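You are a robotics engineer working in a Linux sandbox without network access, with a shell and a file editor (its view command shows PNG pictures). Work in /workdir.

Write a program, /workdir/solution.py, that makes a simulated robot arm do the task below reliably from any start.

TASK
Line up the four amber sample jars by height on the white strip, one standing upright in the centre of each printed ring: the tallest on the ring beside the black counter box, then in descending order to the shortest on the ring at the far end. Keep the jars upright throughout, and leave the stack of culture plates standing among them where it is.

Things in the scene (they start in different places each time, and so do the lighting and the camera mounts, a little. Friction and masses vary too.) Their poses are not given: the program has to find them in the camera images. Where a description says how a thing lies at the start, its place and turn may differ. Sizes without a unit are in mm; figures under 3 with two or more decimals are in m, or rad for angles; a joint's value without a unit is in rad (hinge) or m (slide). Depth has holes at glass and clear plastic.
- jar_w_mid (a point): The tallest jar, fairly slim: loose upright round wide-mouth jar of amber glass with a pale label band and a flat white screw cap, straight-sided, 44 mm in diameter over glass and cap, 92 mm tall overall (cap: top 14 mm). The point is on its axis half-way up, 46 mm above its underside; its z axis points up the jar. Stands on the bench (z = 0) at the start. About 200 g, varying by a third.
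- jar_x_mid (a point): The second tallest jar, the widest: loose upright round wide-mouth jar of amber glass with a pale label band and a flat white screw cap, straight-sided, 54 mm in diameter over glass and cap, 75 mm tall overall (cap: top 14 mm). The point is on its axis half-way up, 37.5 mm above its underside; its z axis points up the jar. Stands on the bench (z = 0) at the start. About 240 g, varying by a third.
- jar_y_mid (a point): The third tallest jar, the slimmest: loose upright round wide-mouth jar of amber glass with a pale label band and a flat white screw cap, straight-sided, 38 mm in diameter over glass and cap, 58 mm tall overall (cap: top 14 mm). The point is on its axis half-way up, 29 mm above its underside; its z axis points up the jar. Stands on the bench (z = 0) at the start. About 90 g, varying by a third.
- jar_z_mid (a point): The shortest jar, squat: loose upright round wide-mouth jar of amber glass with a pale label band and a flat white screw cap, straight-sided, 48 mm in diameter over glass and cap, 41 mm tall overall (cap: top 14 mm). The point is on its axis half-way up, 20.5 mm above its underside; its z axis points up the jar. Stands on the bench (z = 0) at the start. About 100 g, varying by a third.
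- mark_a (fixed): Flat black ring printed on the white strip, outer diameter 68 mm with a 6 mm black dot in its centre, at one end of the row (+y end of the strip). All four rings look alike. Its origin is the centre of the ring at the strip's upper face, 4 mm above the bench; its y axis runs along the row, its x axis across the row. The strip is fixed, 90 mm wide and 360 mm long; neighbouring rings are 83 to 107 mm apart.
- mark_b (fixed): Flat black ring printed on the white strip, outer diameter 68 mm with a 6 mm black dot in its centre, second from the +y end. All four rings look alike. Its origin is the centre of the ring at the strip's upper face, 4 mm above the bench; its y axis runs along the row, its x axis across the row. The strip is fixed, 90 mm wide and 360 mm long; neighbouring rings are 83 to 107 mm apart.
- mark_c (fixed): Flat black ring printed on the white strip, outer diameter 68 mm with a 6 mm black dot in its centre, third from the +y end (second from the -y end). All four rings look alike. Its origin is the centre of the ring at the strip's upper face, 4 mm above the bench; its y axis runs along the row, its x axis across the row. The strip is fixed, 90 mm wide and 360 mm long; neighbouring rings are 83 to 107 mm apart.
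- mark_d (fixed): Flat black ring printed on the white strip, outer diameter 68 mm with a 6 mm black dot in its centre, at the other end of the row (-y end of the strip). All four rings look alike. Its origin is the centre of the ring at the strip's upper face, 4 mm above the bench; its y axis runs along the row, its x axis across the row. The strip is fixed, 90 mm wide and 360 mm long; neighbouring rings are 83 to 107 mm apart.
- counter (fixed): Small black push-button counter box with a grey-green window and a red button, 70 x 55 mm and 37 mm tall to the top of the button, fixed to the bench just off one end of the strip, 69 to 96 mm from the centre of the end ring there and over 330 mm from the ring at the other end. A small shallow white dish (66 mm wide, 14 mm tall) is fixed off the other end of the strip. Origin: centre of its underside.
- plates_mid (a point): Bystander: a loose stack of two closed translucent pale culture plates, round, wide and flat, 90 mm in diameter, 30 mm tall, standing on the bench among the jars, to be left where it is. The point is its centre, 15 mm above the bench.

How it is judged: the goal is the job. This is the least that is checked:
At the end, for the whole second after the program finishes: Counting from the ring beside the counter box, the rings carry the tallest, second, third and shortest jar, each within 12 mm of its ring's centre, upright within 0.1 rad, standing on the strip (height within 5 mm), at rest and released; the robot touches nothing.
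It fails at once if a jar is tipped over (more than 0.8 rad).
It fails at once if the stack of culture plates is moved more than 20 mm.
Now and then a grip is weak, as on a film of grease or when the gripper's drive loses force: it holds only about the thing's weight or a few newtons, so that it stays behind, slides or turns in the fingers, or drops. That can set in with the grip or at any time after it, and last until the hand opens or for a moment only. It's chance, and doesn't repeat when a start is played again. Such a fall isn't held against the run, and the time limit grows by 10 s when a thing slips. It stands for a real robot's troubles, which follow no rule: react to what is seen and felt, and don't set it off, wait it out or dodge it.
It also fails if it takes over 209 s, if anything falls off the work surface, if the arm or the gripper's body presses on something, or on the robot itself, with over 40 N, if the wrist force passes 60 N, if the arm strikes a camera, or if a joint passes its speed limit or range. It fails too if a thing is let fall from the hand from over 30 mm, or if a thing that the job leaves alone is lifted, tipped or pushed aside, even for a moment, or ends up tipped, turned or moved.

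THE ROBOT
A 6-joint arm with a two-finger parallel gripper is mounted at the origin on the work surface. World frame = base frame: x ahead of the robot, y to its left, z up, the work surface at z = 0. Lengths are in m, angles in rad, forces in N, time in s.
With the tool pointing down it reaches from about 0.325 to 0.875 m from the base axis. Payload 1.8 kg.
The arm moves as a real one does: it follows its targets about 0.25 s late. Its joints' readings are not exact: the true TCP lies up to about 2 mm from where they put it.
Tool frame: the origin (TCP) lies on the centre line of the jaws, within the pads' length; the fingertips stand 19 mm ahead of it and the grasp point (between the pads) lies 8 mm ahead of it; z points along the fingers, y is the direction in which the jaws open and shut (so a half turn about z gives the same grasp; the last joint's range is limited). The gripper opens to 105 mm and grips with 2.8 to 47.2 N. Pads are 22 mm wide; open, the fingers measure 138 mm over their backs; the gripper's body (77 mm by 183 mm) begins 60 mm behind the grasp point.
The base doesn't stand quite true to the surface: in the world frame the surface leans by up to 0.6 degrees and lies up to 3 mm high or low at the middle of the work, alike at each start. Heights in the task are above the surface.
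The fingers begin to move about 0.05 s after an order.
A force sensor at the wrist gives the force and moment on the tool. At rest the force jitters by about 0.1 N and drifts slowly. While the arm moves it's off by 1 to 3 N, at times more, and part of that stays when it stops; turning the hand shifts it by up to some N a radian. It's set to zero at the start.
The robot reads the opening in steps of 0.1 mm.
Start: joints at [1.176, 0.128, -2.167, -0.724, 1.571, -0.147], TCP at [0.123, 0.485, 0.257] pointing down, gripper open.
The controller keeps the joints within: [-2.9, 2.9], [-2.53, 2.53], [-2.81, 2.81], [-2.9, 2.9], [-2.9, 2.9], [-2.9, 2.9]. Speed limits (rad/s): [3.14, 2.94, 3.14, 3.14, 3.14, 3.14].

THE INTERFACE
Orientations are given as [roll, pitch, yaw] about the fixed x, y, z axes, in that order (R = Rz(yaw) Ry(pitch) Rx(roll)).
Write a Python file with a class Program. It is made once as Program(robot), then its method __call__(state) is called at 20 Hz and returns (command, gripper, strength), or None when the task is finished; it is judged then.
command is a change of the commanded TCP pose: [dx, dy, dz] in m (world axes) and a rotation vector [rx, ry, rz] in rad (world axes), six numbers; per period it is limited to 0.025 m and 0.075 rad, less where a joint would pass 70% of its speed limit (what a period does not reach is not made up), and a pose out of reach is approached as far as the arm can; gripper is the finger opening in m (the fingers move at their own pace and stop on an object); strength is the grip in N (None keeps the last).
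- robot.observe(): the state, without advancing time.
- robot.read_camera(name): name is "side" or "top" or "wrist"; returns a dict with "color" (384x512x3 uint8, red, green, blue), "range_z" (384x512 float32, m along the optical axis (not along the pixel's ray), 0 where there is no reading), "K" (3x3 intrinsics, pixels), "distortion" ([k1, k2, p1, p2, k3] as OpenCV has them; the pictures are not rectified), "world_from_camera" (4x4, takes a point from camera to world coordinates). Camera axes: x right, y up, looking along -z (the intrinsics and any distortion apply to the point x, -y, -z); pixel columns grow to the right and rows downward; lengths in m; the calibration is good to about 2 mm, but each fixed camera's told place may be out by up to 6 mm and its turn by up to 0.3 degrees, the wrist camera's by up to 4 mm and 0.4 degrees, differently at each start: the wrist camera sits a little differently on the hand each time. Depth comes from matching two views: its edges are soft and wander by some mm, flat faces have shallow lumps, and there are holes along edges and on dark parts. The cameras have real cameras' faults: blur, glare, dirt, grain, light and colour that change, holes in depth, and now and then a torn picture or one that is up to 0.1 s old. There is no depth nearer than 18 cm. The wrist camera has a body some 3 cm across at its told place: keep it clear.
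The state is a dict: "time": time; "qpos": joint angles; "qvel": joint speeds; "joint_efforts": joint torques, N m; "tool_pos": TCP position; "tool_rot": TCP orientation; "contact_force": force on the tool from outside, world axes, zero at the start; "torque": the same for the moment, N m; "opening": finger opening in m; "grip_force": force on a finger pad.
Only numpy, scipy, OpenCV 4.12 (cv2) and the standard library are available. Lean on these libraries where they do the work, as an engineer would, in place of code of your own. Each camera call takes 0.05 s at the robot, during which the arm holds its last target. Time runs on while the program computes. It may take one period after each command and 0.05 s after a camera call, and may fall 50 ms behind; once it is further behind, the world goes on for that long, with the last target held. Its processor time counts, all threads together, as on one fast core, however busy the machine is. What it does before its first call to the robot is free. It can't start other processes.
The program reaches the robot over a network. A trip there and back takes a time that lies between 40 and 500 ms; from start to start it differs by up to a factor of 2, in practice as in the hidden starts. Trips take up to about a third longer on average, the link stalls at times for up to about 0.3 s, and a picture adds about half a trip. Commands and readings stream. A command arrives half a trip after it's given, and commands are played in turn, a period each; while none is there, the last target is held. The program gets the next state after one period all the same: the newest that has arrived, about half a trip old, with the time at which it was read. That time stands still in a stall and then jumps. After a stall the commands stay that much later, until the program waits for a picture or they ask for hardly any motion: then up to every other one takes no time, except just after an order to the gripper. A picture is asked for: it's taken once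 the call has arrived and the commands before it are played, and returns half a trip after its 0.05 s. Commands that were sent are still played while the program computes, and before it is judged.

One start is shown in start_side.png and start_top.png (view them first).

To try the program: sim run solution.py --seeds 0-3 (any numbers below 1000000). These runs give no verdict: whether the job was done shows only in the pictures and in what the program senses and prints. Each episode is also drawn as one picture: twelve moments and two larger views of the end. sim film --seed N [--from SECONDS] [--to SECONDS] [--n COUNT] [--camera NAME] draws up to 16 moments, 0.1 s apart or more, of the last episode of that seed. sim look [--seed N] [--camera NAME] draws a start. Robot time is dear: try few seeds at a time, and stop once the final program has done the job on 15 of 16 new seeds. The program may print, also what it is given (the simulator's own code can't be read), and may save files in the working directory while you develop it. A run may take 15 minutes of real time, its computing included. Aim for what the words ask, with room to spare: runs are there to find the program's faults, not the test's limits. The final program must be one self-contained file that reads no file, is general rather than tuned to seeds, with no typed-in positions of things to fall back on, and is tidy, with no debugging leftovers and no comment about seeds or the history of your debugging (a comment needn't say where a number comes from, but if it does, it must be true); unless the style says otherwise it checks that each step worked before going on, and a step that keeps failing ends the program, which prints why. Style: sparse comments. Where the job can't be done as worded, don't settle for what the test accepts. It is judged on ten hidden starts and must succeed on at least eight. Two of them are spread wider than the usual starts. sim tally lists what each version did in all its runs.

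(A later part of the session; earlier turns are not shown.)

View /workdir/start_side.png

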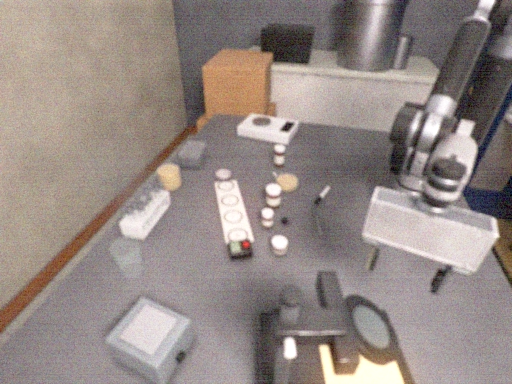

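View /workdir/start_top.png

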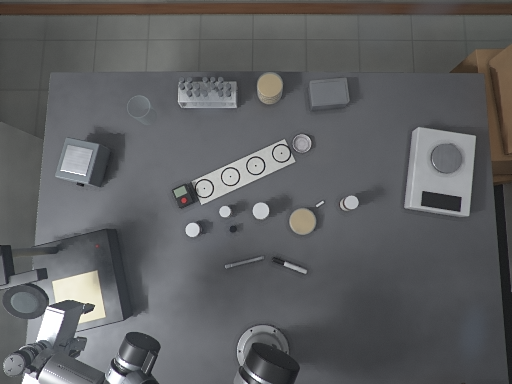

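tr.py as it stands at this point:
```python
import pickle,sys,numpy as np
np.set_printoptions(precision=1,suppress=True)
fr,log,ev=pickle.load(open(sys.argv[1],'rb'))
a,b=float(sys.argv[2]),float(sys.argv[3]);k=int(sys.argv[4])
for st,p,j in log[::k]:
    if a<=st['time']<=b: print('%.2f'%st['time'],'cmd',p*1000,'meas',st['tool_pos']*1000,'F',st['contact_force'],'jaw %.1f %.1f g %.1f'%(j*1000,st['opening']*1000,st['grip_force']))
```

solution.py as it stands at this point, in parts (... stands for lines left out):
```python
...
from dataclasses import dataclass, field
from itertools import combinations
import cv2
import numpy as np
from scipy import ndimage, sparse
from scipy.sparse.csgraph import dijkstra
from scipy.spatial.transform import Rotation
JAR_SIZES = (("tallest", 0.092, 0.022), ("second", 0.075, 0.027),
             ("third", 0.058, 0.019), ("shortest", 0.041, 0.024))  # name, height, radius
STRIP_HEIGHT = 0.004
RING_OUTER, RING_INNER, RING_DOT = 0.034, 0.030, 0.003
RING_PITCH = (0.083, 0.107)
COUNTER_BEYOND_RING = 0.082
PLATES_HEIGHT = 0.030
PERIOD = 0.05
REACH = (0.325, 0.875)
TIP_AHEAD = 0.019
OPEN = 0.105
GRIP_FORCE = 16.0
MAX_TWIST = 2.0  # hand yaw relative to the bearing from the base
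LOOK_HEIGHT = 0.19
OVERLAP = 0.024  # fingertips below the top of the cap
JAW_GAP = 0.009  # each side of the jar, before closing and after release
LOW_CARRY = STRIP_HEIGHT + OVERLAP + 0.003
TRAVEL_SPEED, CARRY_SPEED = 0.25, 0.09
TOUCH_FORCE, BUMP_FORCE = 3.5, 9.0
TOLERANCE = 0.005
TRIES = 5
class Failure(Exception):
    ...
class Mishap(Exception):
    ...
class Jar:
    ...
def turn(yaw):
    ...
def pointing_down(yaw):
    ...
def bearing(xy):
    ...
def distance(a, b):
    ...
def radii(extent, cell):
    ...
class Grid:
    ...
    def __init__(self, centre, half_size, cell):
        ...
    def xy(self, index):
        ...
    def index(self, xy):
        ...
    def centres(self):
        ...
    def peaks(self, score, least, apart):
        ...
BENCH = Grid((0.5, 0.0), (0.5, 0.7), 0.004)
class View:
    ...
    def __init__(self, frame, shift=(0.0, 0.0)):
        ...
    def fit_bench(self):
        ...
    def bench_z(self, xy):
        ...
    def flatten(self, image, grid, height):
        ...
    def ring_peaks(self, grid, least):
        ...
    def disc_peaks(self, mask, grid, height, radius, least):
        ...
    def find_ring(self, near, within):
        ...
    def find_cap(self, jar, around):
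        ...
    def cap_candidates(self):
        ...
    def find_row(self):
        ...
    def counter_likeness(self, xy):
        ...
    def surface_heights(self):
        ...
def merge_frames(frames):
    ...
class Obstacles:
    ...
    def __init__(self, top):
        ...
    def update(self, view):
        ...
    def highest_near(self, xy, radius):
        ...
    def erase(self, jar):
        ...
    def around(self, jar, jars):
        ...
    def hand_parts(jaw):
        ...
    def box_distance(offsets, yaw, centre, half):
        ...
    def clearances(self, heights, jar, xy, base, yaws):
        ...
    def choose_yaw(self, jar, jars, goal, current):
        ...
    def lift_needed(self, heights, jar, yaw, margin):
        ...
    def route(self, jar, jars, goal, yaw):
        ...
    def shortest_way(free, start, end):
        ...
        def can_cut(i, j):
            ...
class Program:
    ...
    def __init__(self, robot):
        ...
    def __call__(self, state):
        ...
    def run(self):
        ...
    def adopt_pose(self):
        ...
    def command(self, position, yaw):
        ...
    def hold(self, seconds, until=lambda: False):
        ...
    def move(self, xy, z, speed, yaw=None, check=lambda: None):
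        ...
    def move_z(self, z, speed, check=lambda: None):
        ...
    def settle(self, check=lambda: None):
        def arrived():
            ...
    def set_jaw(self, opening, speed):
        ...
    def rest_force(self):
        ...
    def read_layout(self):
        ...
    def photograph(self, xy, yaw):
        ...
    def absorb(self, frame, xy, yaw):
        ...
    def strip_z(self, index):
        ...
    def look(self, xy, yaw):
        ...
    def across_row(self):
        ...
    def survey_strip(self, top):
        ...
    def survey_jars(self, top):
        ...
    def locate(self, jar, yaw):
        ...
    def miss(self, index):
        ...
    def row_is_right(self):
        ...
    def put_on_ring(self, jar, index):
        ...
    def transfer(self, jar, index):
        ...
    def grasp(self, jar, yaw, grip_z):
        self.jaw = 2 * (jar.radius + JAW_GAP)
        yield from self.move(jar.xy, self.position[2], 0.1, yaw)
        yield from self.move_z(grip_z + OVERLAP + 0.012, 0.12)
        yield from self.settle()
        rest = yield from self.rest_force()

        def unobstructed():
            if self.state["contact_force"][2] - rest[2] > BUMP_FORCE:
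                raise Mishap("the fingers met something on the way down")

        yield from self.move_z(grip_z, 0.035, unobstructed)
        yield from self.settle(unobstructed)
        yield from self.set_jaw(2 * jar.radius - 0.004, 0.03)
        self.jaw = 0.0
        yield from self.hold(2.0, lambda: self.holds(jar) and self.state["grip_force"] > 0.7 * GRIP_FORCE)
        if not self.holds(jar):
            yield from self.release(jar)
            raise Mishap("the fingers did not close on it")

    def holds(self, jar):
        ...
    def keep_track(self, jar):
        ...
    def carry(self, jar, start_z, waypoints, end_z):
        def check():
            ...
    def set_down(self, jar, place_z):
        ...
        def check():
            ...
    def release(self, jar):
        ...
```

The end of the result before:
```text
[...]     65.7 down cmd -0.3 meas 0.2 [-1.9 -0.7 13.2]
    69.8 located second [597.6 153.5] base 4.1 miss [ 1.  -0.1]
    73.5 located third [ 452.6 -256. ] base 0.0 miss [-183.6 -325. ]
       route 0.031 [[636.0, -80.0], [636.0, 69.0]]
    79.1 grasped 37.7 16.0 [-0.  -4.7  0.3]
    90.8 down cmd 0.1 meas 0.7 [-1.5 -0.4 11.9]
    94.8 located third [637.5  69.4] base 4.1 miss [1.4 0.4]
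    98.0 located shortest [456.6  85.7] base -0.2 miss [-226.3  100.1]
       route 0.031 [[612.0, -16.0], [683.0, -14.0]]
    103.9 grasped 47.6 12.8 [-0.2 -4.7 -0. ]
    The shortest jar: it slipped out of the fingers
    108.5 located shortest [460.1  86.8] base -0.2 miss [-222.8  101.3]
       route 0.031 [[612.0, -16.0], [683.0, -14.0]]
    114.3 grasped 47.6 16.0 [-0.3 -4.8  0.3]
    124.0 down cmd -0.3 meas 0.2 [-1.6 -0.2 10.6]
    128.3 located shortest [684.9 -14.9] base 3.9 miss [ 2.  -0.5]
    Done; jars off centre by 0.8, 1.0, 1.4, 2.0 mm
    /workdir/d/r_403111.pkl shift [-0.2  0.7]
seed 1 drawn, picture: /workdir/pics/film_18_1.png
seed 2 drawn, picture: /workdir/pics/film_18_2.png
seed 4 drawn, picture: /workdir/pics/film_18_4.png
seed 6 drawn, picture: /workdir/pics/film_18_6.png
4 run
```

```bash
cd /workdir; python3 tr.py d/r_403111.pkl 103.3 107 2; python3 tr.py d/r_367028.pkl 40.5 43.5 2; sim film --seed 6 --from 103 --to 108 --n 12 --camera wrist
```

```text
103.33 cmd [456.6  85.7  37.5] meas [456.7  85.5  37.6] F [-0.3 -4.8  0.1] jaw 45.5 64.2 g 0.0
103.42 cmd [456.6  85.7  37.5] meas [456.7  85.5  37.6] F [-0.3 -4.7  0. ] jaw 0.0 61.7 g 0.0
103.49 cmd [456.6  85.7  37.5] meas [456.7  85.5  37.6] F [-0.3 -4.7 -0. ] jaw 0.0 59.8 g 0.0
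103.59 cmd [456.6  85.7  37.5] meas [456.7  85.5  37.5] F [-0.2 -4.7  0.1] jaw 0.0 56.9 g 0.0
103.62 cmd [456.6  85.7  37.5] meas [456.7  85.5  37.6] F [-0.2 -4.6 -0.2] jaw 0.0 55.8 g 0.0
103.71 cmd [456.6  85.7  37.5] meas [456.7  85.5  37.5] F [-0.2 -4.7 -0. ] jaw 0.0 53.6 g 0.0
103.81 cmd [456.6  85.7  37.5] meas [456.7  85.5  37.5] F [-0.2 -4.8  0. ] jaw 0.0 50.6 g 0.0
103.88 cmd [456.6  85.7  37.5] meas [456.7  85.5  37.6] F [-0.3 -4.5  0. ] jaw 0.0 48.8 g 0.0
103.98 cmd [456.6  85.7  39.5] meas [456.7  85.5  37.6] F [-0.3 -4.5 -0.1] jaw 0.0 47.6 g 16.0
104.18 cmd [456.6  85.7  44.6] meas [456.7  85.5  37.6] F [-0.1 -4.6 -0.1] jaw 0.0 47.9 g 3.8
104.28 cmd [456.6  85.7  51.3] meas [456.7  85.5  37.6] F [-0.1 -4.6  0. ] jaw 0.0 47.9 g 3.5
104.42 cmd [456.6  85.7  58.4] meas [456.7  85.5  37.5] F [-0.3 -4.6  0.1] jaw 0.0 47.9 g 3.5
104.52 cmd [456.6  85.7  64.5] meas [456.7  85.5  37.6] F [-0.1 -4.7  0.1] jaw 0.0 47.9 g 3.5
104.62 cmd [456.6  85.7  68.2] meas [456.7  85.5  37.6] F [-0.2 -4.7  0. ] jaw 0.0 47.9 g 3.5
104.71 cmd [456.6  85.7  68.7] meas [456.7  85.5  37.6] F [ 0.  -4.7  0.1] jaw 0.0 47.9 g 3.5
104.81 cmd [456.6  85.7  68.7] meas [456.7  85.5  37.6] F [-0.1 -4.7  0.1] jaw 0.0 47.9 g 3.5
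104.92 cmd [456.6  85.7  68.7] meas [456.8  85.5  37.9] F [-0.4 -5.2 -0.5] jaw 0.0 47.9 g 3.5
105.03 cmd [456.6  85.7  68.7] meas [456.9  85.5  40.5] F [-0.8 -4.8 -0.9] jaw 0.0 47.9 g 3.5
105.12 cmd [456.6  85.7  68.7] meas [458.4  85.5  47.2] F [-0.4 -5.1  0.2] jaw 0.0 47.9 g 3.5
105.22 cmd [456.6  85.7  68.7] meas [460.4  85.6  56. ] F [ 1.3 -4.1  0.2] jaw 0.0 47.5 g 3.5
105.24 cmd [456.6  85.7  68.7] meas [460.5  85.6  57.9] F [ 0.7 -4.3 -0.4] jaw 0.0 47.0 g 3.3
105.34 cmd [456.6  85.7  69.6] meas [459.6  85.6  64.1] F [-0.4 -4.7 -0.5] jaw 0.0 11.3 g 0.0
105.53 cmd [456.6  85.7  76.1] meas [458.1  85.5  68.6] F [-0.3 -5.  -0.1] jaw 0.0 0.5 g 0.0
105.61 cmd [456.6  85.7  87.7] meas [457.3  85.5  68.5] F [-0.2 -4.8  0.2] jaw 0.0 0.5 g 0.0
105.71 cmd [456.6  85.7 102.9] meas [456.8  85.5  68.2] F [-0.3 -4.7  0.1] jaw 0.0 0.5 g 0.0
105.81 cmd [456.6  85.7 120.3] meas [456.7  85.5  68.2] F [-0.3 -4.7  0. ] jaw 0.0 0.5 g 0.0
105.87 cmd [456.6  85.7 138.4] meas [456.6  85.5  68.3] F [-0.1 -4.8 -0.1] jaw 0.0 0.5 g 0.0
106.02 cmd [456.6  85.7 155.8] meas [456.6  85.5  68.6] F [-0.2 -4.8 -0. ] jaw 0.0 0.5 g 0.0
106.12 cmd [456.6  85.7 171.1] meas [456.2  85.5  69.2] F [-0.1 -4.8 -0.4] jaw 0.0 0.5 g 0.0
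106.14 cmd [456.6  85.7 182.6] meas [456.   85.5  69.8] F [ 0.4 -4.4 -0.7] jaw 0.0 0.5 g 0.0
106.24 cmd [456.6  85.7 189.1] meas [455.8  85.4  74.9] F [-0.2 -5.   0. ] jaw 0.0 0.5 g 0.0
106.42 cmd [457.2  85.7 190. ] meas [456.4  85.5  88.7] F [-0.2 -4.1 -0.6] jaw 105.0 0.5 g 0.0
106.52 cmd [459.9  85.6 190. ] meas [454.6  85.4  98.2] F [ 0.1 -4.6 -0.3] jaw 105.0 0.5 g 0.0
106.62 cmd [460.5  85.6 190. ] meas [452.1  85.4 111.7] F [-0.4 -5.3 -0.4] jaw 105.0 0.5 g 0.0
106.70 cmd [460.5  85.6 190. ] meas [451.7  85.4 125.5] F [-1.4 -5.2 -0.1] jaw 105.0 0.5 g 0.0
106.80 cmd [460.5  85.6 190. ] meas [452.3  85.4 143. ] F [ 0.2 -4.7 -1.4] jaw 105.0 0.5 g 0.0
106.90 cmd [460.5  85.6 190. ] meas [452.6  85.4 159.1] F [ 0.7 -4.7 -1.7] jaw 105.0 0.5 g 0.0
107.00 cmd [460.5  85.6 190. ] meas [452.7  85.4 172.4] F [ 0.3 -4.8 -0.1] jaw 105.0 0.5 g 0.0
40.59 cmd [ 671.2 -117.7   87. ] meas [ 671.1 -117.8   93.7] F [ 2.2  3.7 -1.5] jaw 0.0 43.7 g 16.0
40.70 cmd [ 671.2 -117.7   86.3] meas [ 671.1 -117.7   93.3] F [ 2.2  3.6 -1.4] jaw 0.0 43.7 g 16.0
40.80 cmd [ 671.2 -117.7   85.9] meas [ 671.2 -117.8   92.9] F [ 2.1  3.5 -1.5] jaw 0.0 43.7 g 16.0
40.87 cmd [ 671.2 -117.7   85.5] meas [ 671.2 -117.8   92.5] F [ 2.3  3.5 -1.5] jaw 0.0 43.7 g 16.0
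40.97 cmd [ 671.2 -117.7   84.6] meas [ 671.2 -117.7   91.6] F [ 2.2  3.9 -1.4] jaw 0.0 43.7 g 16.0
41.07 cmd [ 671.2 -117.7   83.7] meas [ 671.1 -117.8   90.4] F [ 2.   3.6 -1.8] jaw 0.0 43.7 g 16.0
41.17 cmd [ 671.2 -117.7   83.7] meas [ 671.1 -117.7   89.4] F [ 1.9  3.8 -1.5] jaw 0.0 43.7 g 16.0
41.27 cmd [ 671.2 -117.7   83.7] meas [ 671.1 -117.8   88.4] F [ 2.4  3.2 -1.4] jaw 0.0 43.7 g 16.0
41.33 cmd [ 671.2 -117.7   84.3] meas [ 671.5 -117.9   88.2] F [1.8 3.2 3. ] jaw 0.0 43.7 g 16.0
41.42 cmd [ 671.2 -117.7   87.1] meas [ 671.9 -118.    88.1] F [0.9 3.  7.4] jaw 0.0 43.7 g 16.0
41.60 cmd [ 671.2 -117.7   87.7] meas [ 672.7 -118.2   88. ] F [ 0.   3.6 12.5] jaw 0.0 43.7 g 16.0
41.70 cmd [ 671.2 -117.7   87.7] meas [ 673.  -118.3   88. ] F [-0.2  3.7 15. ] jaw 0.0 43.7 g 16.0
41.77 cmd [ 671.2 -117.7   87.7] meas [ 673.2 -118.4   88. ] F [-0.4  3.7 16.3] jaw 45.5 43.7 g 16.0
41.88 cmd [ 671.2 -117.7   87.7] meas [ 673.4 -118.4   88. ] F [-0.3  3.9 17.3] jaw 49.2 43.7 g 16.0
42.00 cmd [ 671.2 -117.7   87.7] meas [ 673.4 -118.4   88. ] F [-0.3  3.8 17.5] jaw 52.8 43.7 g 16.0
42.10 cmd [ 671.2 -117.7   87.7] meas [ 673.4 -118.4   88. ] F [-0.4  4.  17.3] jaw 56.5 43.7 g 16.0
42.20 cmd [ 671.2 -117.7   87.7] meas [ 673.4 -118.4   88. ] F [-0.4  3.9 17.5] jaw 60.2 43.7 g 16.0
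42.22 cmd [ 671.2 -117.7   87.7] meas [ 673.4 -118.4   87.9] F [-0.4  4.  17.4] jaw 62.0 43.7 g 16.0
42.32 cmd [ 671.2 -117.7   87.7] meas [ 672.4 -118.1   86.8] F [2.7 3.6 1.1] jaw 62.0 45.8 g 0.0
42.50 cmd [ 671.2 -117.7   87.7] meas [ 671.1 -117.8   85.3] F [2.1 3.7 0.2] jaw 62.0 52.2 g 0.0
42.58 cmd [ 671.2 -117.7   87.7] meas [ 670.8 -117.5   84.9] F [2.3 3.4 0.1] jaw 62.0 55.3 g 0.0
42.68 cmd [ 671.2 -117.7   88.6] meas [ 670.5 -117.4   84.7] F [2.2 3.4 0.3] jaw 62.0 58.9 g 0.0
42.78 cmd [ 671.2 -117.7   95.3] meas [ 670.5 -117.4   85.1] F [ 2.4  3.4 -0.3] jaw 62.0 61.6 g 0.0
42.84 cmd [ 671.2 -117.7  107. ] meas [ 670.7 -117.5   85.8] F [2.6 3.6 0. ] jaw 62.0 61.9 g 0.0
42.88 cmd [ 671.2 -117.7  122.1] meas [ 670.8 -117.5   86.2] F [2.6 3.7 0. ] jaw 62.0 61.9 g 0.0
42.98 cmd [ 671.2 -117.7  138.9] meas [ 671.  -117.6   87.2] F [ 2.2  3.5 -0.2] jaw 62.0 62.0 g 0.0
43.19 cmd [ 671.2 -117.7  155.6] meas [ 671.  -117.6   87.5] F [ 2.2  3.6 -0.2] jaw 62.0 62.0 g 0.0
43.29 cmd [ 671.2 -117.7  170.7] meas [ 671.  -117.6   87.6] F [ 2.2  3.6 -0.3] jaw 62.0 62.0 g 0.0
43.38 cmd [ 671.2 -117.7  182.4] meas [ 670.8 -117.5   88.1] F [ 2.2  3.5 -0.3] jaw 62.0 62.0 g 0.0
43.48 cmd [ 671.2 -117.7  189.1] meas [ 670.3 -117.4   91.2] F [ 2.2  3.7 -0.7] jaw 62.0 62.0 g 0.0
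picture: /workdir/pics/part_0_6.png
```

View /workdir/pics/part_0_6.png

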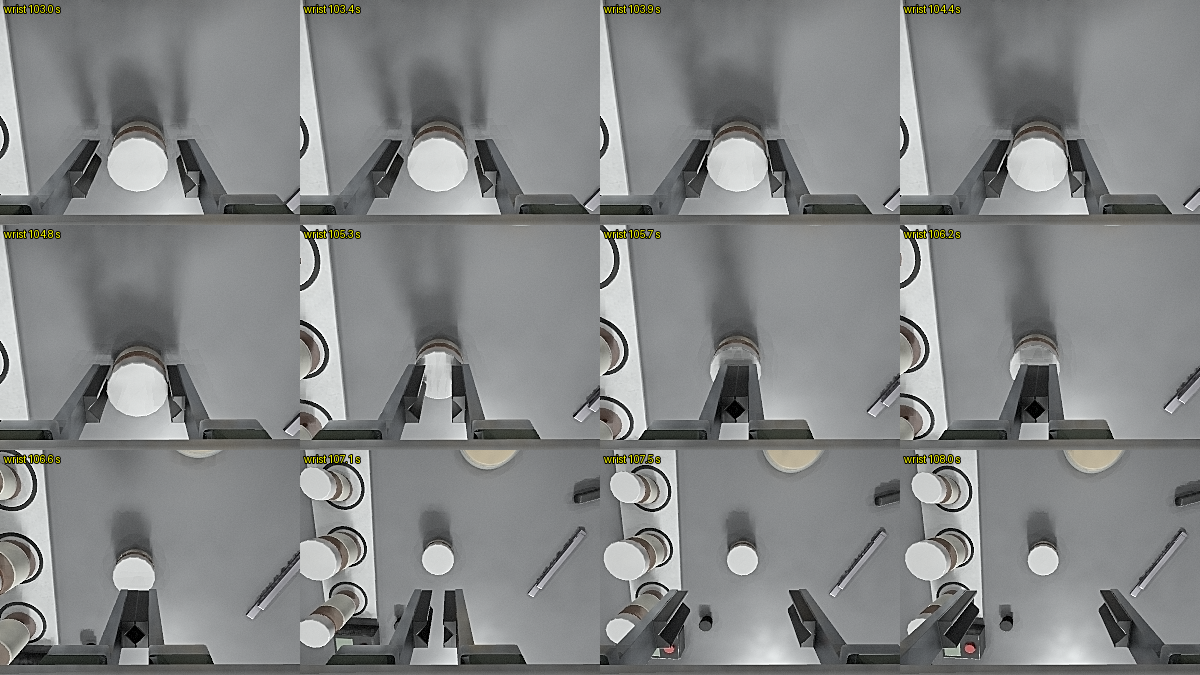

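```bash
cd /workdir; python3 - <<'E'
s=open('solution.py').read()
def rep(a,b):
    global s
    assert s.count(a)==1,a
    s=s.replace(a,b)
rep('''        yield from self.hold(2.0, lambda: self.holds(jar) and self.state["grip_force"] > 0.7 * GRIP_FORCE)
        if not self.holds(jar):
            yield from self.release(jar)
            raise Mishap("the fingers did not close on it")
''','''        yield from self.hold(2.5, lambda: self.holds(jar) and self.state["grip_force"] > 0.7 * GRIP_FORCE)
        yield from self.hold(0.25)
        if not self.holds(jar) or self.state["grip_force"] < 0.5 * GRIP_FORCE:
            yield from self.release(jar)
            raise Mishap("the fingers have no firm hold of it")
''')
open('solution.py','w').write(s)
E
cat > inj_tail.py <<'E'

_Q=Program
class Program(_Q):
    def __init__(s,r): super().__init__(r);s.n={};s.arm=None;s.openfor=0
    def grasp(s,j,y,z):
        k=s.n[j.name]=s.n.get(j.name,0)+1
        mode={('tallest',1):'mid',('tallest',2):'edge',('second',1):'high',('third',1):'edge'}.get((j.name,k))
        print('   inject',mode)
        yield from super().grasp(j,y,z+(0.013 if mode=='high' else 0))
        if mode=='high': yield from s.move_z(s.position[2]+0.001,0.05)
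        s.arm=(mode,j,j.xy.copy())
    def command(s,p,y):
        c,jaw,f=super().command(p,y)
        if s.arm:
            mode,j,x0=s.arm;R=s.rings;u=(R[3]-R[0])/distance(R[3],R[0]);d=p[:2]-R[0];off=abs(d[0]*u[1]-d[1]*u[0])
            if (mode=='mid' and distance(p[:2],x0)>0.06) or (mode=='edge' and off<0.045 and distance(p[:2],x0)>0.01): s.openfor=6;s.j=j;s.arm=None;print('   drop at',p*1000)
        if s.openfor: s.openfor-=1;jaw=2*s.j.radius+0.003
        return c,jaw,f
E
cat solution.py dbg_tail.py inj_tail.py > inj.py; sim run inj.py --seeds 7,8,9 | grep -v yaw
```

```text
seed 7: ran (57.03 s, 1.49 s of it while the program computed)
  peaks (forces smoothed over 0.04 s; joint_speed as a share of its limit): {'wrist_N': 2.03, 'joint_speed': 0.4}
  printed:
    20.7 located tallest [497.  100.9] base 0.0 miss [-112.7  -71.4]
       route 0.031 [[610.0, 172.0]]
       inject mid
    26.1 grasped 43.7 16.0 [-2.7 -2.3  0.5]
       drop at [547.7 133.  118.5]
    The tallest jar: it slipped out of the fingers
    32.1 located tallest [537.1 123.2] base -0.0 miss [-73.1 -49.6]
    34.2 located tallest [536.6 123.2] base -0.1 miss [-73.7 -49.5]
       route 0.031 [[610.0, 173.0]]
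       inject edge
    39.6 grasped 43.7 16.0 [-2.7 -2.4  0.5]
       drop at [573.5 148.  118.4]
    The tallest jar: it slipped out of the fingers
    Stopped: the tallest jar is not to be seen standing upright
    /workdir/d/r_363550.pkl shift [ 0.3 -0.8]
seed 8: ran (118.36 s, 2.37 s of it while the program computed)
  peaks (forces smoothed over 0.04 s; joint_speed as a share of its limit): {'wrist_N': 27.24, 'joint_speed': 0.4}
  printed:
    25.6 located tallest [375.6 227.5] base -0.2 miss [-231.9  428.2]
       route 0.031 [[372.0, 56.0], [608.0, -201.0]]
       inject mid
    31.1 grasped 43.7 15.3 [ 0.9  6.3 -0.1]
    The tallest jar: it slipped out of the fingers
    34.4 located tallest [361.1 217. ] base -0.3 miss [-246.5  417.7]
       route 0.031 [[376.0, 52.0], [608.0, -201.0]]
       inject edge
    40.1 grasped 43.8 9.8 [ 1.1  6.4 -0.2]
    The tallest jar: it slipped out of the fingers
    43.7 located tallest [346.1 205.7] base -0.3 miss [-261.5  406.4]
       route 0.031 [[380.0, 44.0], [608.0, -201.0]]
       inject None
    49.7 grasped 43.7 16.0 [0.9 6.5 0. ]
    61.4 down cmd -0.7 meas -0.3 [-1.4  0.5 10.7]
    64.8 located tallest [ 609.  -201.7] base 3.8 miss [ 1.5 -1. ]
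    69.0 located second [437.6 397.6] base -0.2 miss [-148.7  512.3]
       route 0.031 [[600.0, 216.0], [586.0, -115.0]]
       inject high
    74.4 grasped 53.5 16.0 [0.8 6.2 0.2]
    85.7 down cmd 12.3 meas 12.5 [-3.1  1.  24.5]
    89.0 located second [ 590.2 -116.4] base 3.8 miss [ 3.9 -1.7]
    91.8 located third [ 415.9 -100.6] base -0.1 miss [-148.4  -76.4]
       route 0.031 [[564.0, -24.0]]
       inject edge
    97.5 grasped 37.7 16.0 [0.9 6.  0.4]
       drop at [529.2 -42.2  83.3]
    The third jar: it slipped out of the fingers
    Stopped: the third jar is not to be seen standing upright
    /workdir/d/r_395790.pkl shift [ 0.1 -0.7]
seed 9: ran (75.81 s, 1.64 s of it while the program computed)
  peaks (forces smoothed over 0.04 s; joint_speed as a share of its limit): {'wrist_N': 2.84, 'joint_speed': 0.39}
  printed:
       route 0.031 [[667.0, -130.0]]
       inject mid
    29.7 grasped 43.7 16.0 [-4.1 -0.4  0.2]
       drop at [467.3 102.4 119.6]
    The tallest jar: it slipped out of the fingers
    37.8 located tallest [459.1 110.3] base -0.5 miss [-207.7  240.7]
    40.2 located tallest [458.7 110.5] base -0.5 miss [-208.1  240.9]
       route 0.031 [[667.0, -130.0]]
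       inject edge
    46.5 grasped 43.7 16.0 [-3.9 -0.2 -0.1]
       drop at [623.  -79.6 117.1]
    The tallest jar: it slipped out of the fingers
    Stopped: the tallest jar is not to be seen standing upright
    /workdir/d/r_375739.pkl shift [-1.9  1.9]
seed 7 drawn, picture: /workdir/pics/film_21_7.png
seed 8 drawn, picture: /workdir/pics/film_21_8.png
seed 9 drawn, picture: /workdir/pics/film_21_9.png
3 run
```

View /workdir/pics/film_21_7.png

```bash
cd /workdir; python3 tr.py d/r_395790.pkl 30 33.5 2; sim film --seed 8 --from 30.5 --to 33.5 --n 12 --camera wrist;  sim film --seed 9 --from 49.5 --to 53 --n 16 --camera wrist; python3 tr.py d/r_375739.pkl 49.5 53 2
```

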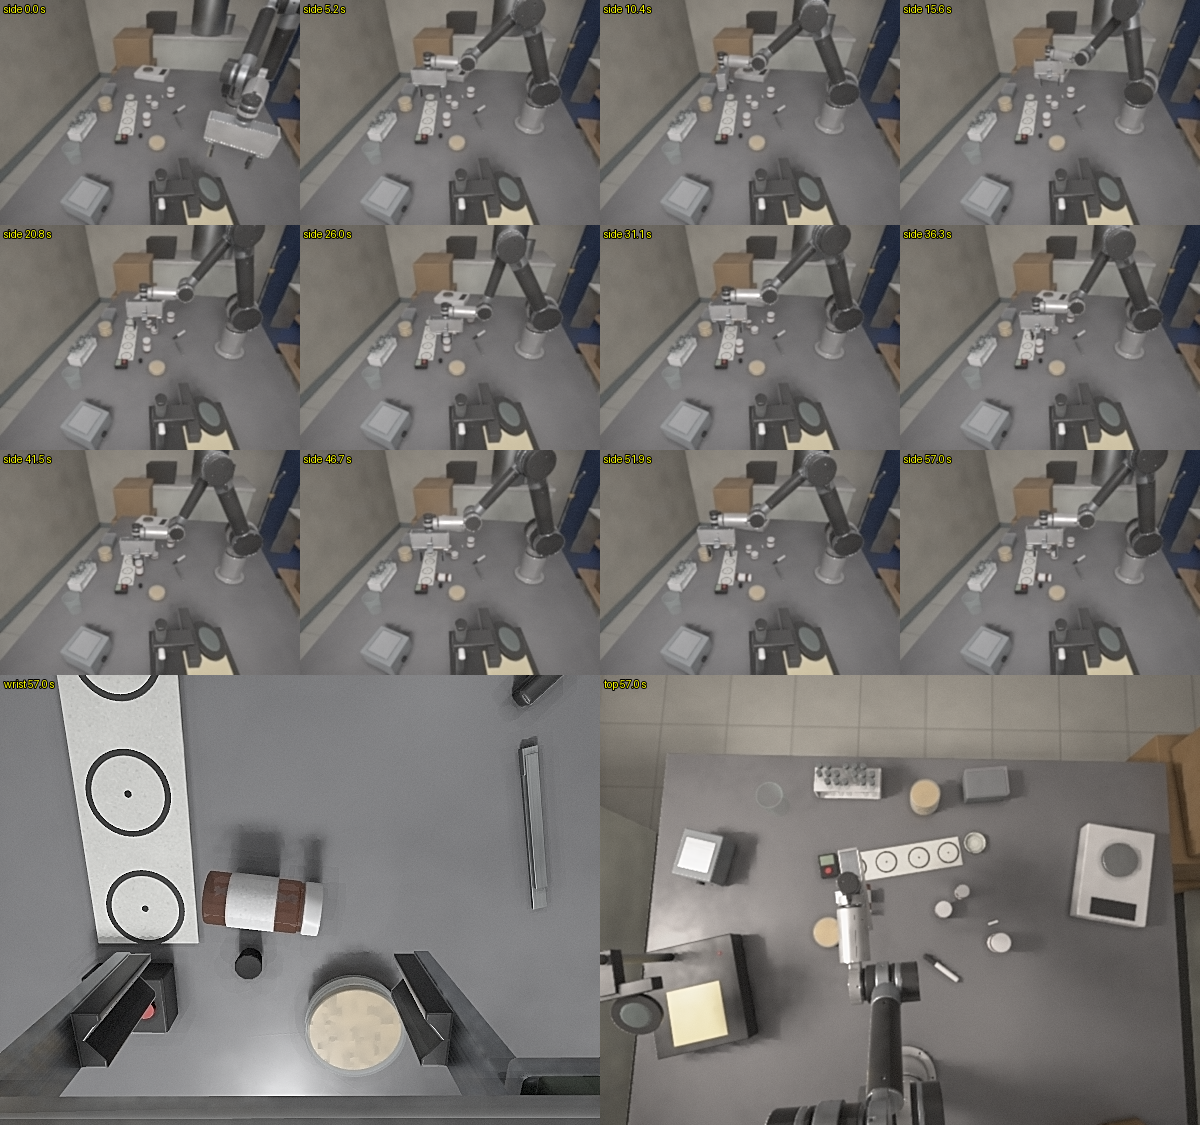

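```text
30.05 cmd [375.6 227.5  88.9] meas [375.9 227.2  89.1] F [0.7 6.4 0.1] jaw 51.7 62.0 g 0.0
30.12 cmd [375.6 227.5  88.9] meas [375.8 227.2  89. ] F [0.7 6.4 0.1] jaw 48.8 62.0 g 0.0
30.23 cmd [375.6 227.5  88.9] meas [375.8 227.2  89. ] F [0.7 6.3 0.2] jaw 45.9 60.0 g 0.0
30.33 cmd [375.6 227.5  88.9] meas [375.8 227.2  88.9] F [0.8 6.4 0.2] jaw 42.9 57.2 g 0.0
30.35 cmd [375.6 227.5  88.9] meas [375.8 227.2  88.9] F [0.8 6.4 0.2] jaw 40.0 56.9 g 0.0
30.45 cmd [375.6 227.5  88.9] meas [375.8 227.2  88.9] F [0.7 6.5 0.2] jaw 0.0 54.0 g 0.0
30.63 cmd [375.6 227.5  88.9] meas [375.8 227.2  88.9] F [0.8 6.4 0.1] jaw 0.0 48.5 g 0.0
30.73 cmd [375.6 227.5  88.9] meas [375.8 227.2  88.9] F [0.8 6.5 0.1] jaw 0.0 45.5 g 0.0
30.82 cmd [375.6 227.5  88.9] meas [375.8 227.2  88.9] F [ 0.8  6.6 -0.4] jaw 0.0 43.7 g 16.0
30.93 cmd [375.6 227.5  88.9] meas [375.8 227.2  88.9] F [1.1 6.1 0.2] jaw 0.0 43.7 g 16.0
31.02 cmd [375.6 227.5  88.9] meas [375.7 227.3  88.9] F [ 0.9  6.2 -0.1] jaw 0.0 43.7 g 15.5
31.12 cmd [375.6 227.5  90.9] meas [375.8 227.3  88.9] F [1.  6.5 0. ] jaw 0.0 43.7 g 15.3
31.20 cmd [375.6 227.5  95.9] meas [375.7 227.3  88.9] F [ 0.9  6.3 -0.1] jaw 0.0 43.7 g 15.3
31.32 cmd [375.6 227.5 102.7] meas [375.7 227.3  88.9] F [ 0.9  6.3 -0.1] jaw 0.0 43.7 g 15.3
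31.42 cmd [375.6 227.5 109.8] meas [375.8 227.3  88.9] F [ 1.   6.3 -0.1] jaw 0.0 43.7 g 15.3
31.52 cmd [375.6 227.5 115.9] meas [375.7 227.3  88.9] F [ 1.   6.3 -0.1] jaw 0.0 43.7 g 15.3
31.65 cmd [375.6 227.5 119.6] meas [375.8 227.3  88.9] F [1.  6.3 0. ] jaw 0.0 43.7 g 15.3
31.73 cmd [375.6 227.5 120.1] meas [375.7 227.3  89.1] F [ 1.3  6.5 -1. ] jaw 0.0 43.7 g 15.3
31.84 cmd [375.6 227.5 120.1] meas [374.3 226.8  91.1] F [ 1.  7. -2.] jaw 0.0 43.7 g 15.3
31.94 cmd [375.6 227.5 120.1] meas [374.1 226.7  97.9] F [ 0.7  6.8 -1.7] jaw 0.0 43.6 g 15.3
31.95 cmd [375.6 227.5 120.1] meas [374.1 226.7  98.5] F [ 1.   6.9 -1.9] jaw 0.0 43.6 g 15.3
32.05 cmd [375.6 227.5 120.1] meas [373.7 226.5 106.2] F [ 1.   6.1 -1.4] jaw 0.0 43.2 g 15.3
32.25 cmd [375.6 227.5 123.5] meas [374.6 226.9 117.4] F [1.3 6.3 0.2] jaw 0.0 3.5 g 0.0
32.34 cmd [375.6 227.5 132.4] meas [375.1 227.1 119.1] F [1.2 6.6 0.1] jaw 0.0 0.5 g 0.0
32.44 cmd [375.6 227.5 144.7] meas [375.1 227.1 119.2] F [ 0.8  6.3 -0.1] jaw 0.0 0.5 g 0.0
32.52 cmd [375.6 227.5 158.5] meas [375.1 227.1 119.1] F [ 0.6  6.5 -0.3] jaw 0.0 0.5 g 0.0
32.61 cmd [375.6 227.5 171.9] meas [375.3 227.1 119.3] F [ 0.7  6.5 -0.2] jaw 0.0 0.5 g 0.0
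32.65 cmd [375.6 227.5 182.7] meas [375.3 227.2 119.4] F [ 0.6  6.5 -0.2] jaw 0.0 0.5 g 0.0
32.85 cmd [375.6 227.5 189.1] meas [374.9 227.  122.4] F [ 1.1  6.3 -1.1] jaw 0.0 0.5 g 0.0
32.93 cmd [375.2 227.2 190. ] meas [374.9 227.  128. ] F [ 0.9  6.  -0.7] jaw 105.0 0.5 g 0.0
33.02 cmd [373.7 226.5 190. ] meas [375.3 227.1 137.3] F [1.1 6.5 0.4] jaw 105.0 0.5 g 0.0
33.12 cmd [373.7 226.5 190. ] meas [375.6 227.3 149.8] F [0.3 6.5 0.5] jaw 105.0 0.5 g 0.0
33.24 cmd [373.7 226.5 190. ] meas [376.1 227.5 165.3] F [ 1.2  6.8 -0.2] jaw 105.0 0.5 g 0.0
33.36 cmd [373.7 226.5 190. ] meas [376.4 227.6 178.7] F [0.7 6.9 0.3] jaw 105.0 0.7 g 0.0
33.45 cmd [373.7 226.5 190. ] meas [376.4 227.6 185.9] F [ 0.6  6.7 -0.1] jaw 105.0 12.2 g 0.0
picture: /workdir/pics/part_1_8.png
picture: /workdir/pics/part_2_9.png
49.58 cmd [534.5  22.8 118.6] meas [474.9  92.8 121.6] F [-3.6 -0.3 -2.5] jaw 0.0 43.7 g 16.0
49.67 cmd [543.1  12.9 118.5] meas [478.1  88.5 120.5] F [-4.3  0.1 -2.5] jaw 0.0 43.7 g 16.0
49.77 cmd [551.8   2.8 118.3] meas [482.9  82.8 119.8] F [-4.1 -0.7 -2.4] jaw 0.0 43.7 g 16.0
49.91 cmd [560.6  -7.4 118.2] meas [491.3  73.1 119.5] F [-4.2 -0.4 -2.7] jaw 0.0 43.7 g 16.0
50.01 cmd [569.3 -17.6 118. ] meas [498.   65.4 119.4] F [-3.9 -0.4 -2.3] jaw 0.0 43.7 g 16.0
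50.07 cmd [578.1 -27.7 117.9] meas [502.1  60.6 119.2] F [-4.2 -0.  -2.6] jaw 0.0 43.7 g 16.0
50.17 cmd [586.7 -37.7 117.7] meas [509.5  52.  119.1] F [-2.9  0.2 -1.9] jaw 0.0 43.7 g 16.0
50.27 cmd [595.2 -47.5 117.6] meas [517.3  43.1 118.9] F [-4.1  0.6 -1.9] jaw 0.0 43.7 g 16.0
50.37 cmd [603.5 -57.1 117.5] meas [525.4  33.7 118.8] F [-3.5  0.  -2.9] jaw 0.0 43.7 g 16.0
50.46 cmd [611.5 -66.4 117.3] meas [533.   24.8 118.6] F [-3.7 -0.  -2. ] jaw 0.0 43.7 g 16.0
50.56 cmd [619.2 -75.3 117.2] meas [541.5  15.  118.5] F [-3.6 -0.4 -2.9] jaw 0.0 43.7 g 16.0
50.66 cmd [626.6 -83.8 117.1] meas [550.2   5.  118.3] F [-3.8 -0.6 -2.4] jaw 0.0 43.7 g 16.0
50.77 cmd [633.5 -91.8 117. ] meas [559.6  -6.  118.2] F [-4.2 -0.5 -2.6] jaw 0.0 43.7 g 16.0
50.87 cmd [639.9 -99.2 116.9] meas [568.3 -16.2 118. ] F [-3.6 -0.6 -2.6] jaw 0.0 43.7 g 16.0
50.98 cmd [ 645.7 -106.   116.8] meas [578.5 -27.9 117.8] F [-3.9 -0.2 -2.5] jaw 0.0 43.7 g 16.0
51.08 cmd [ 651.  -112.1  116.7] meas [587.  -38.  117.6] F [-3.3  0.2 -2. ] jaw 0.0 43.7 g 16.0
51.19 cmd [ 655.6 -117.4  116.6] meas [596.1 -48.6 117.4] F [-3.5 -0.1 -2.4] jaw 0.0 43.7 g 16.0
51.29 cmd [ 659.5 -121.9  116.5] meas [604.3 -58.1 117.3] F [-3.7 -0.4 -2.4] jaw 0.0 43.7 g 16.0
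51.33 cmd [ 662.6 -125.5  116.5] meas [607.1 -61.3 117.4] F [-3.9  0.1  0.6] jaw 0.0 45.1 g 0.0
51.42 cmd [ 664.9 -128.2  116.5] meas [614.7 -69.8 117.7] F [-3.6  0.1 -0.3] jaw 0.0 46.7 g 0.0
51.52 cmd [ 666.3 -129.8  116.4] meas [622.2 -78.5 117.6] F [-2.7  0.1 -0.9] jaw 0.0 46.9 g 0.0
51.67 cmd [ 666.8 -130.4  116.4] meas [633.  -91.2 117.1] F [-3.2 -0.4  0.8] jaw 0.0 37.9 g 0.0
51.76 cmd [ 666.8 -130.4  116.4] meas [638.3 -97.4 116.9] F [-3.7 -0.1  0.1] jaw 0.0 23.3 g 0.0
51.85 cmd [ 666.8 -130.4  120. ] meas [ 643.7 -103.7  116.8] F [-3.8  0.2 -0.5] jaw 0.0 6.4 g 0.0
51.95 cmd [ 666.8 -130.4  129.3] meas [ 649.1 -109.9  116.7] F [-3.7  0.5 -0.1] jaw 0.0 0.8 g 0.0
52.08 cmd [ 666.8 -130.4  142.3] meas [ 655.2 -117.1  116.5] F [-4.1 -0.5 -0.6] jaw 0.0 0.5 g 0.0
52.18 cmd [ 666.8 -130.4  156.9] meas [ 659.  -121.5  116.5] F [-3.2  0.   0.3] jaw 0.0 0.5 g 0.0
52.28 cmd [ 666.8 -130.4  170.9] meas [ 662.1 -125.1  116.5] F [-3.9 -0.2 -0. ] jaw 0.0 0.5 g 0.0
52.38 cmd [ 666.8 -130.4  182.3] meas [ 664.3 -127.7  116.4] F [-3.7 -0.3  0. ] jaw 0.0 0.5 g 0.0
52.50 cmd [ 666.8 -130.4  189.1] meas [ 665.8 -129.4  116.4] F [-3.9 -0.2 -0.4] jaw 0.0 0.5 g 0.0
52.60 cmd [ 666.3 -129.7  190. ] meas [ 666.3 -130.1  116.5] F [-3.9 -0.2 -0.3] jaw 105.0 0.5 g 0.0
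52.68 cmd [ 662.4 -125.3  190. ] meas [ 666.5 -130.2  116.6] F [-4.  -0.2  0.1] jaw 105.0 0.5 g 0.0
52.78 cmd [ 656.  -117.8  190. ] meas [ 666.1 -130.2  116.1] F [-3.7  0.   0. ] jaw 105.0 0.5 g 0.0
52.90 cmd [ 648.2 -108.8  190. ] meas [ 664.7 -129.8  117.6] F [-4.4  0.  -1.2] jaw 105.0 0.5 g 0.0
53.00 cmd [640.5 -99.9 190. ] meas [ 665.3 -130.1  129.2] F [-3.6 -0.6 -1.4] jaw 105.0 0.5 g 0.0
```

View /workdir/pics/part_1_8.png

View /workdir/pics/part_2_9.png

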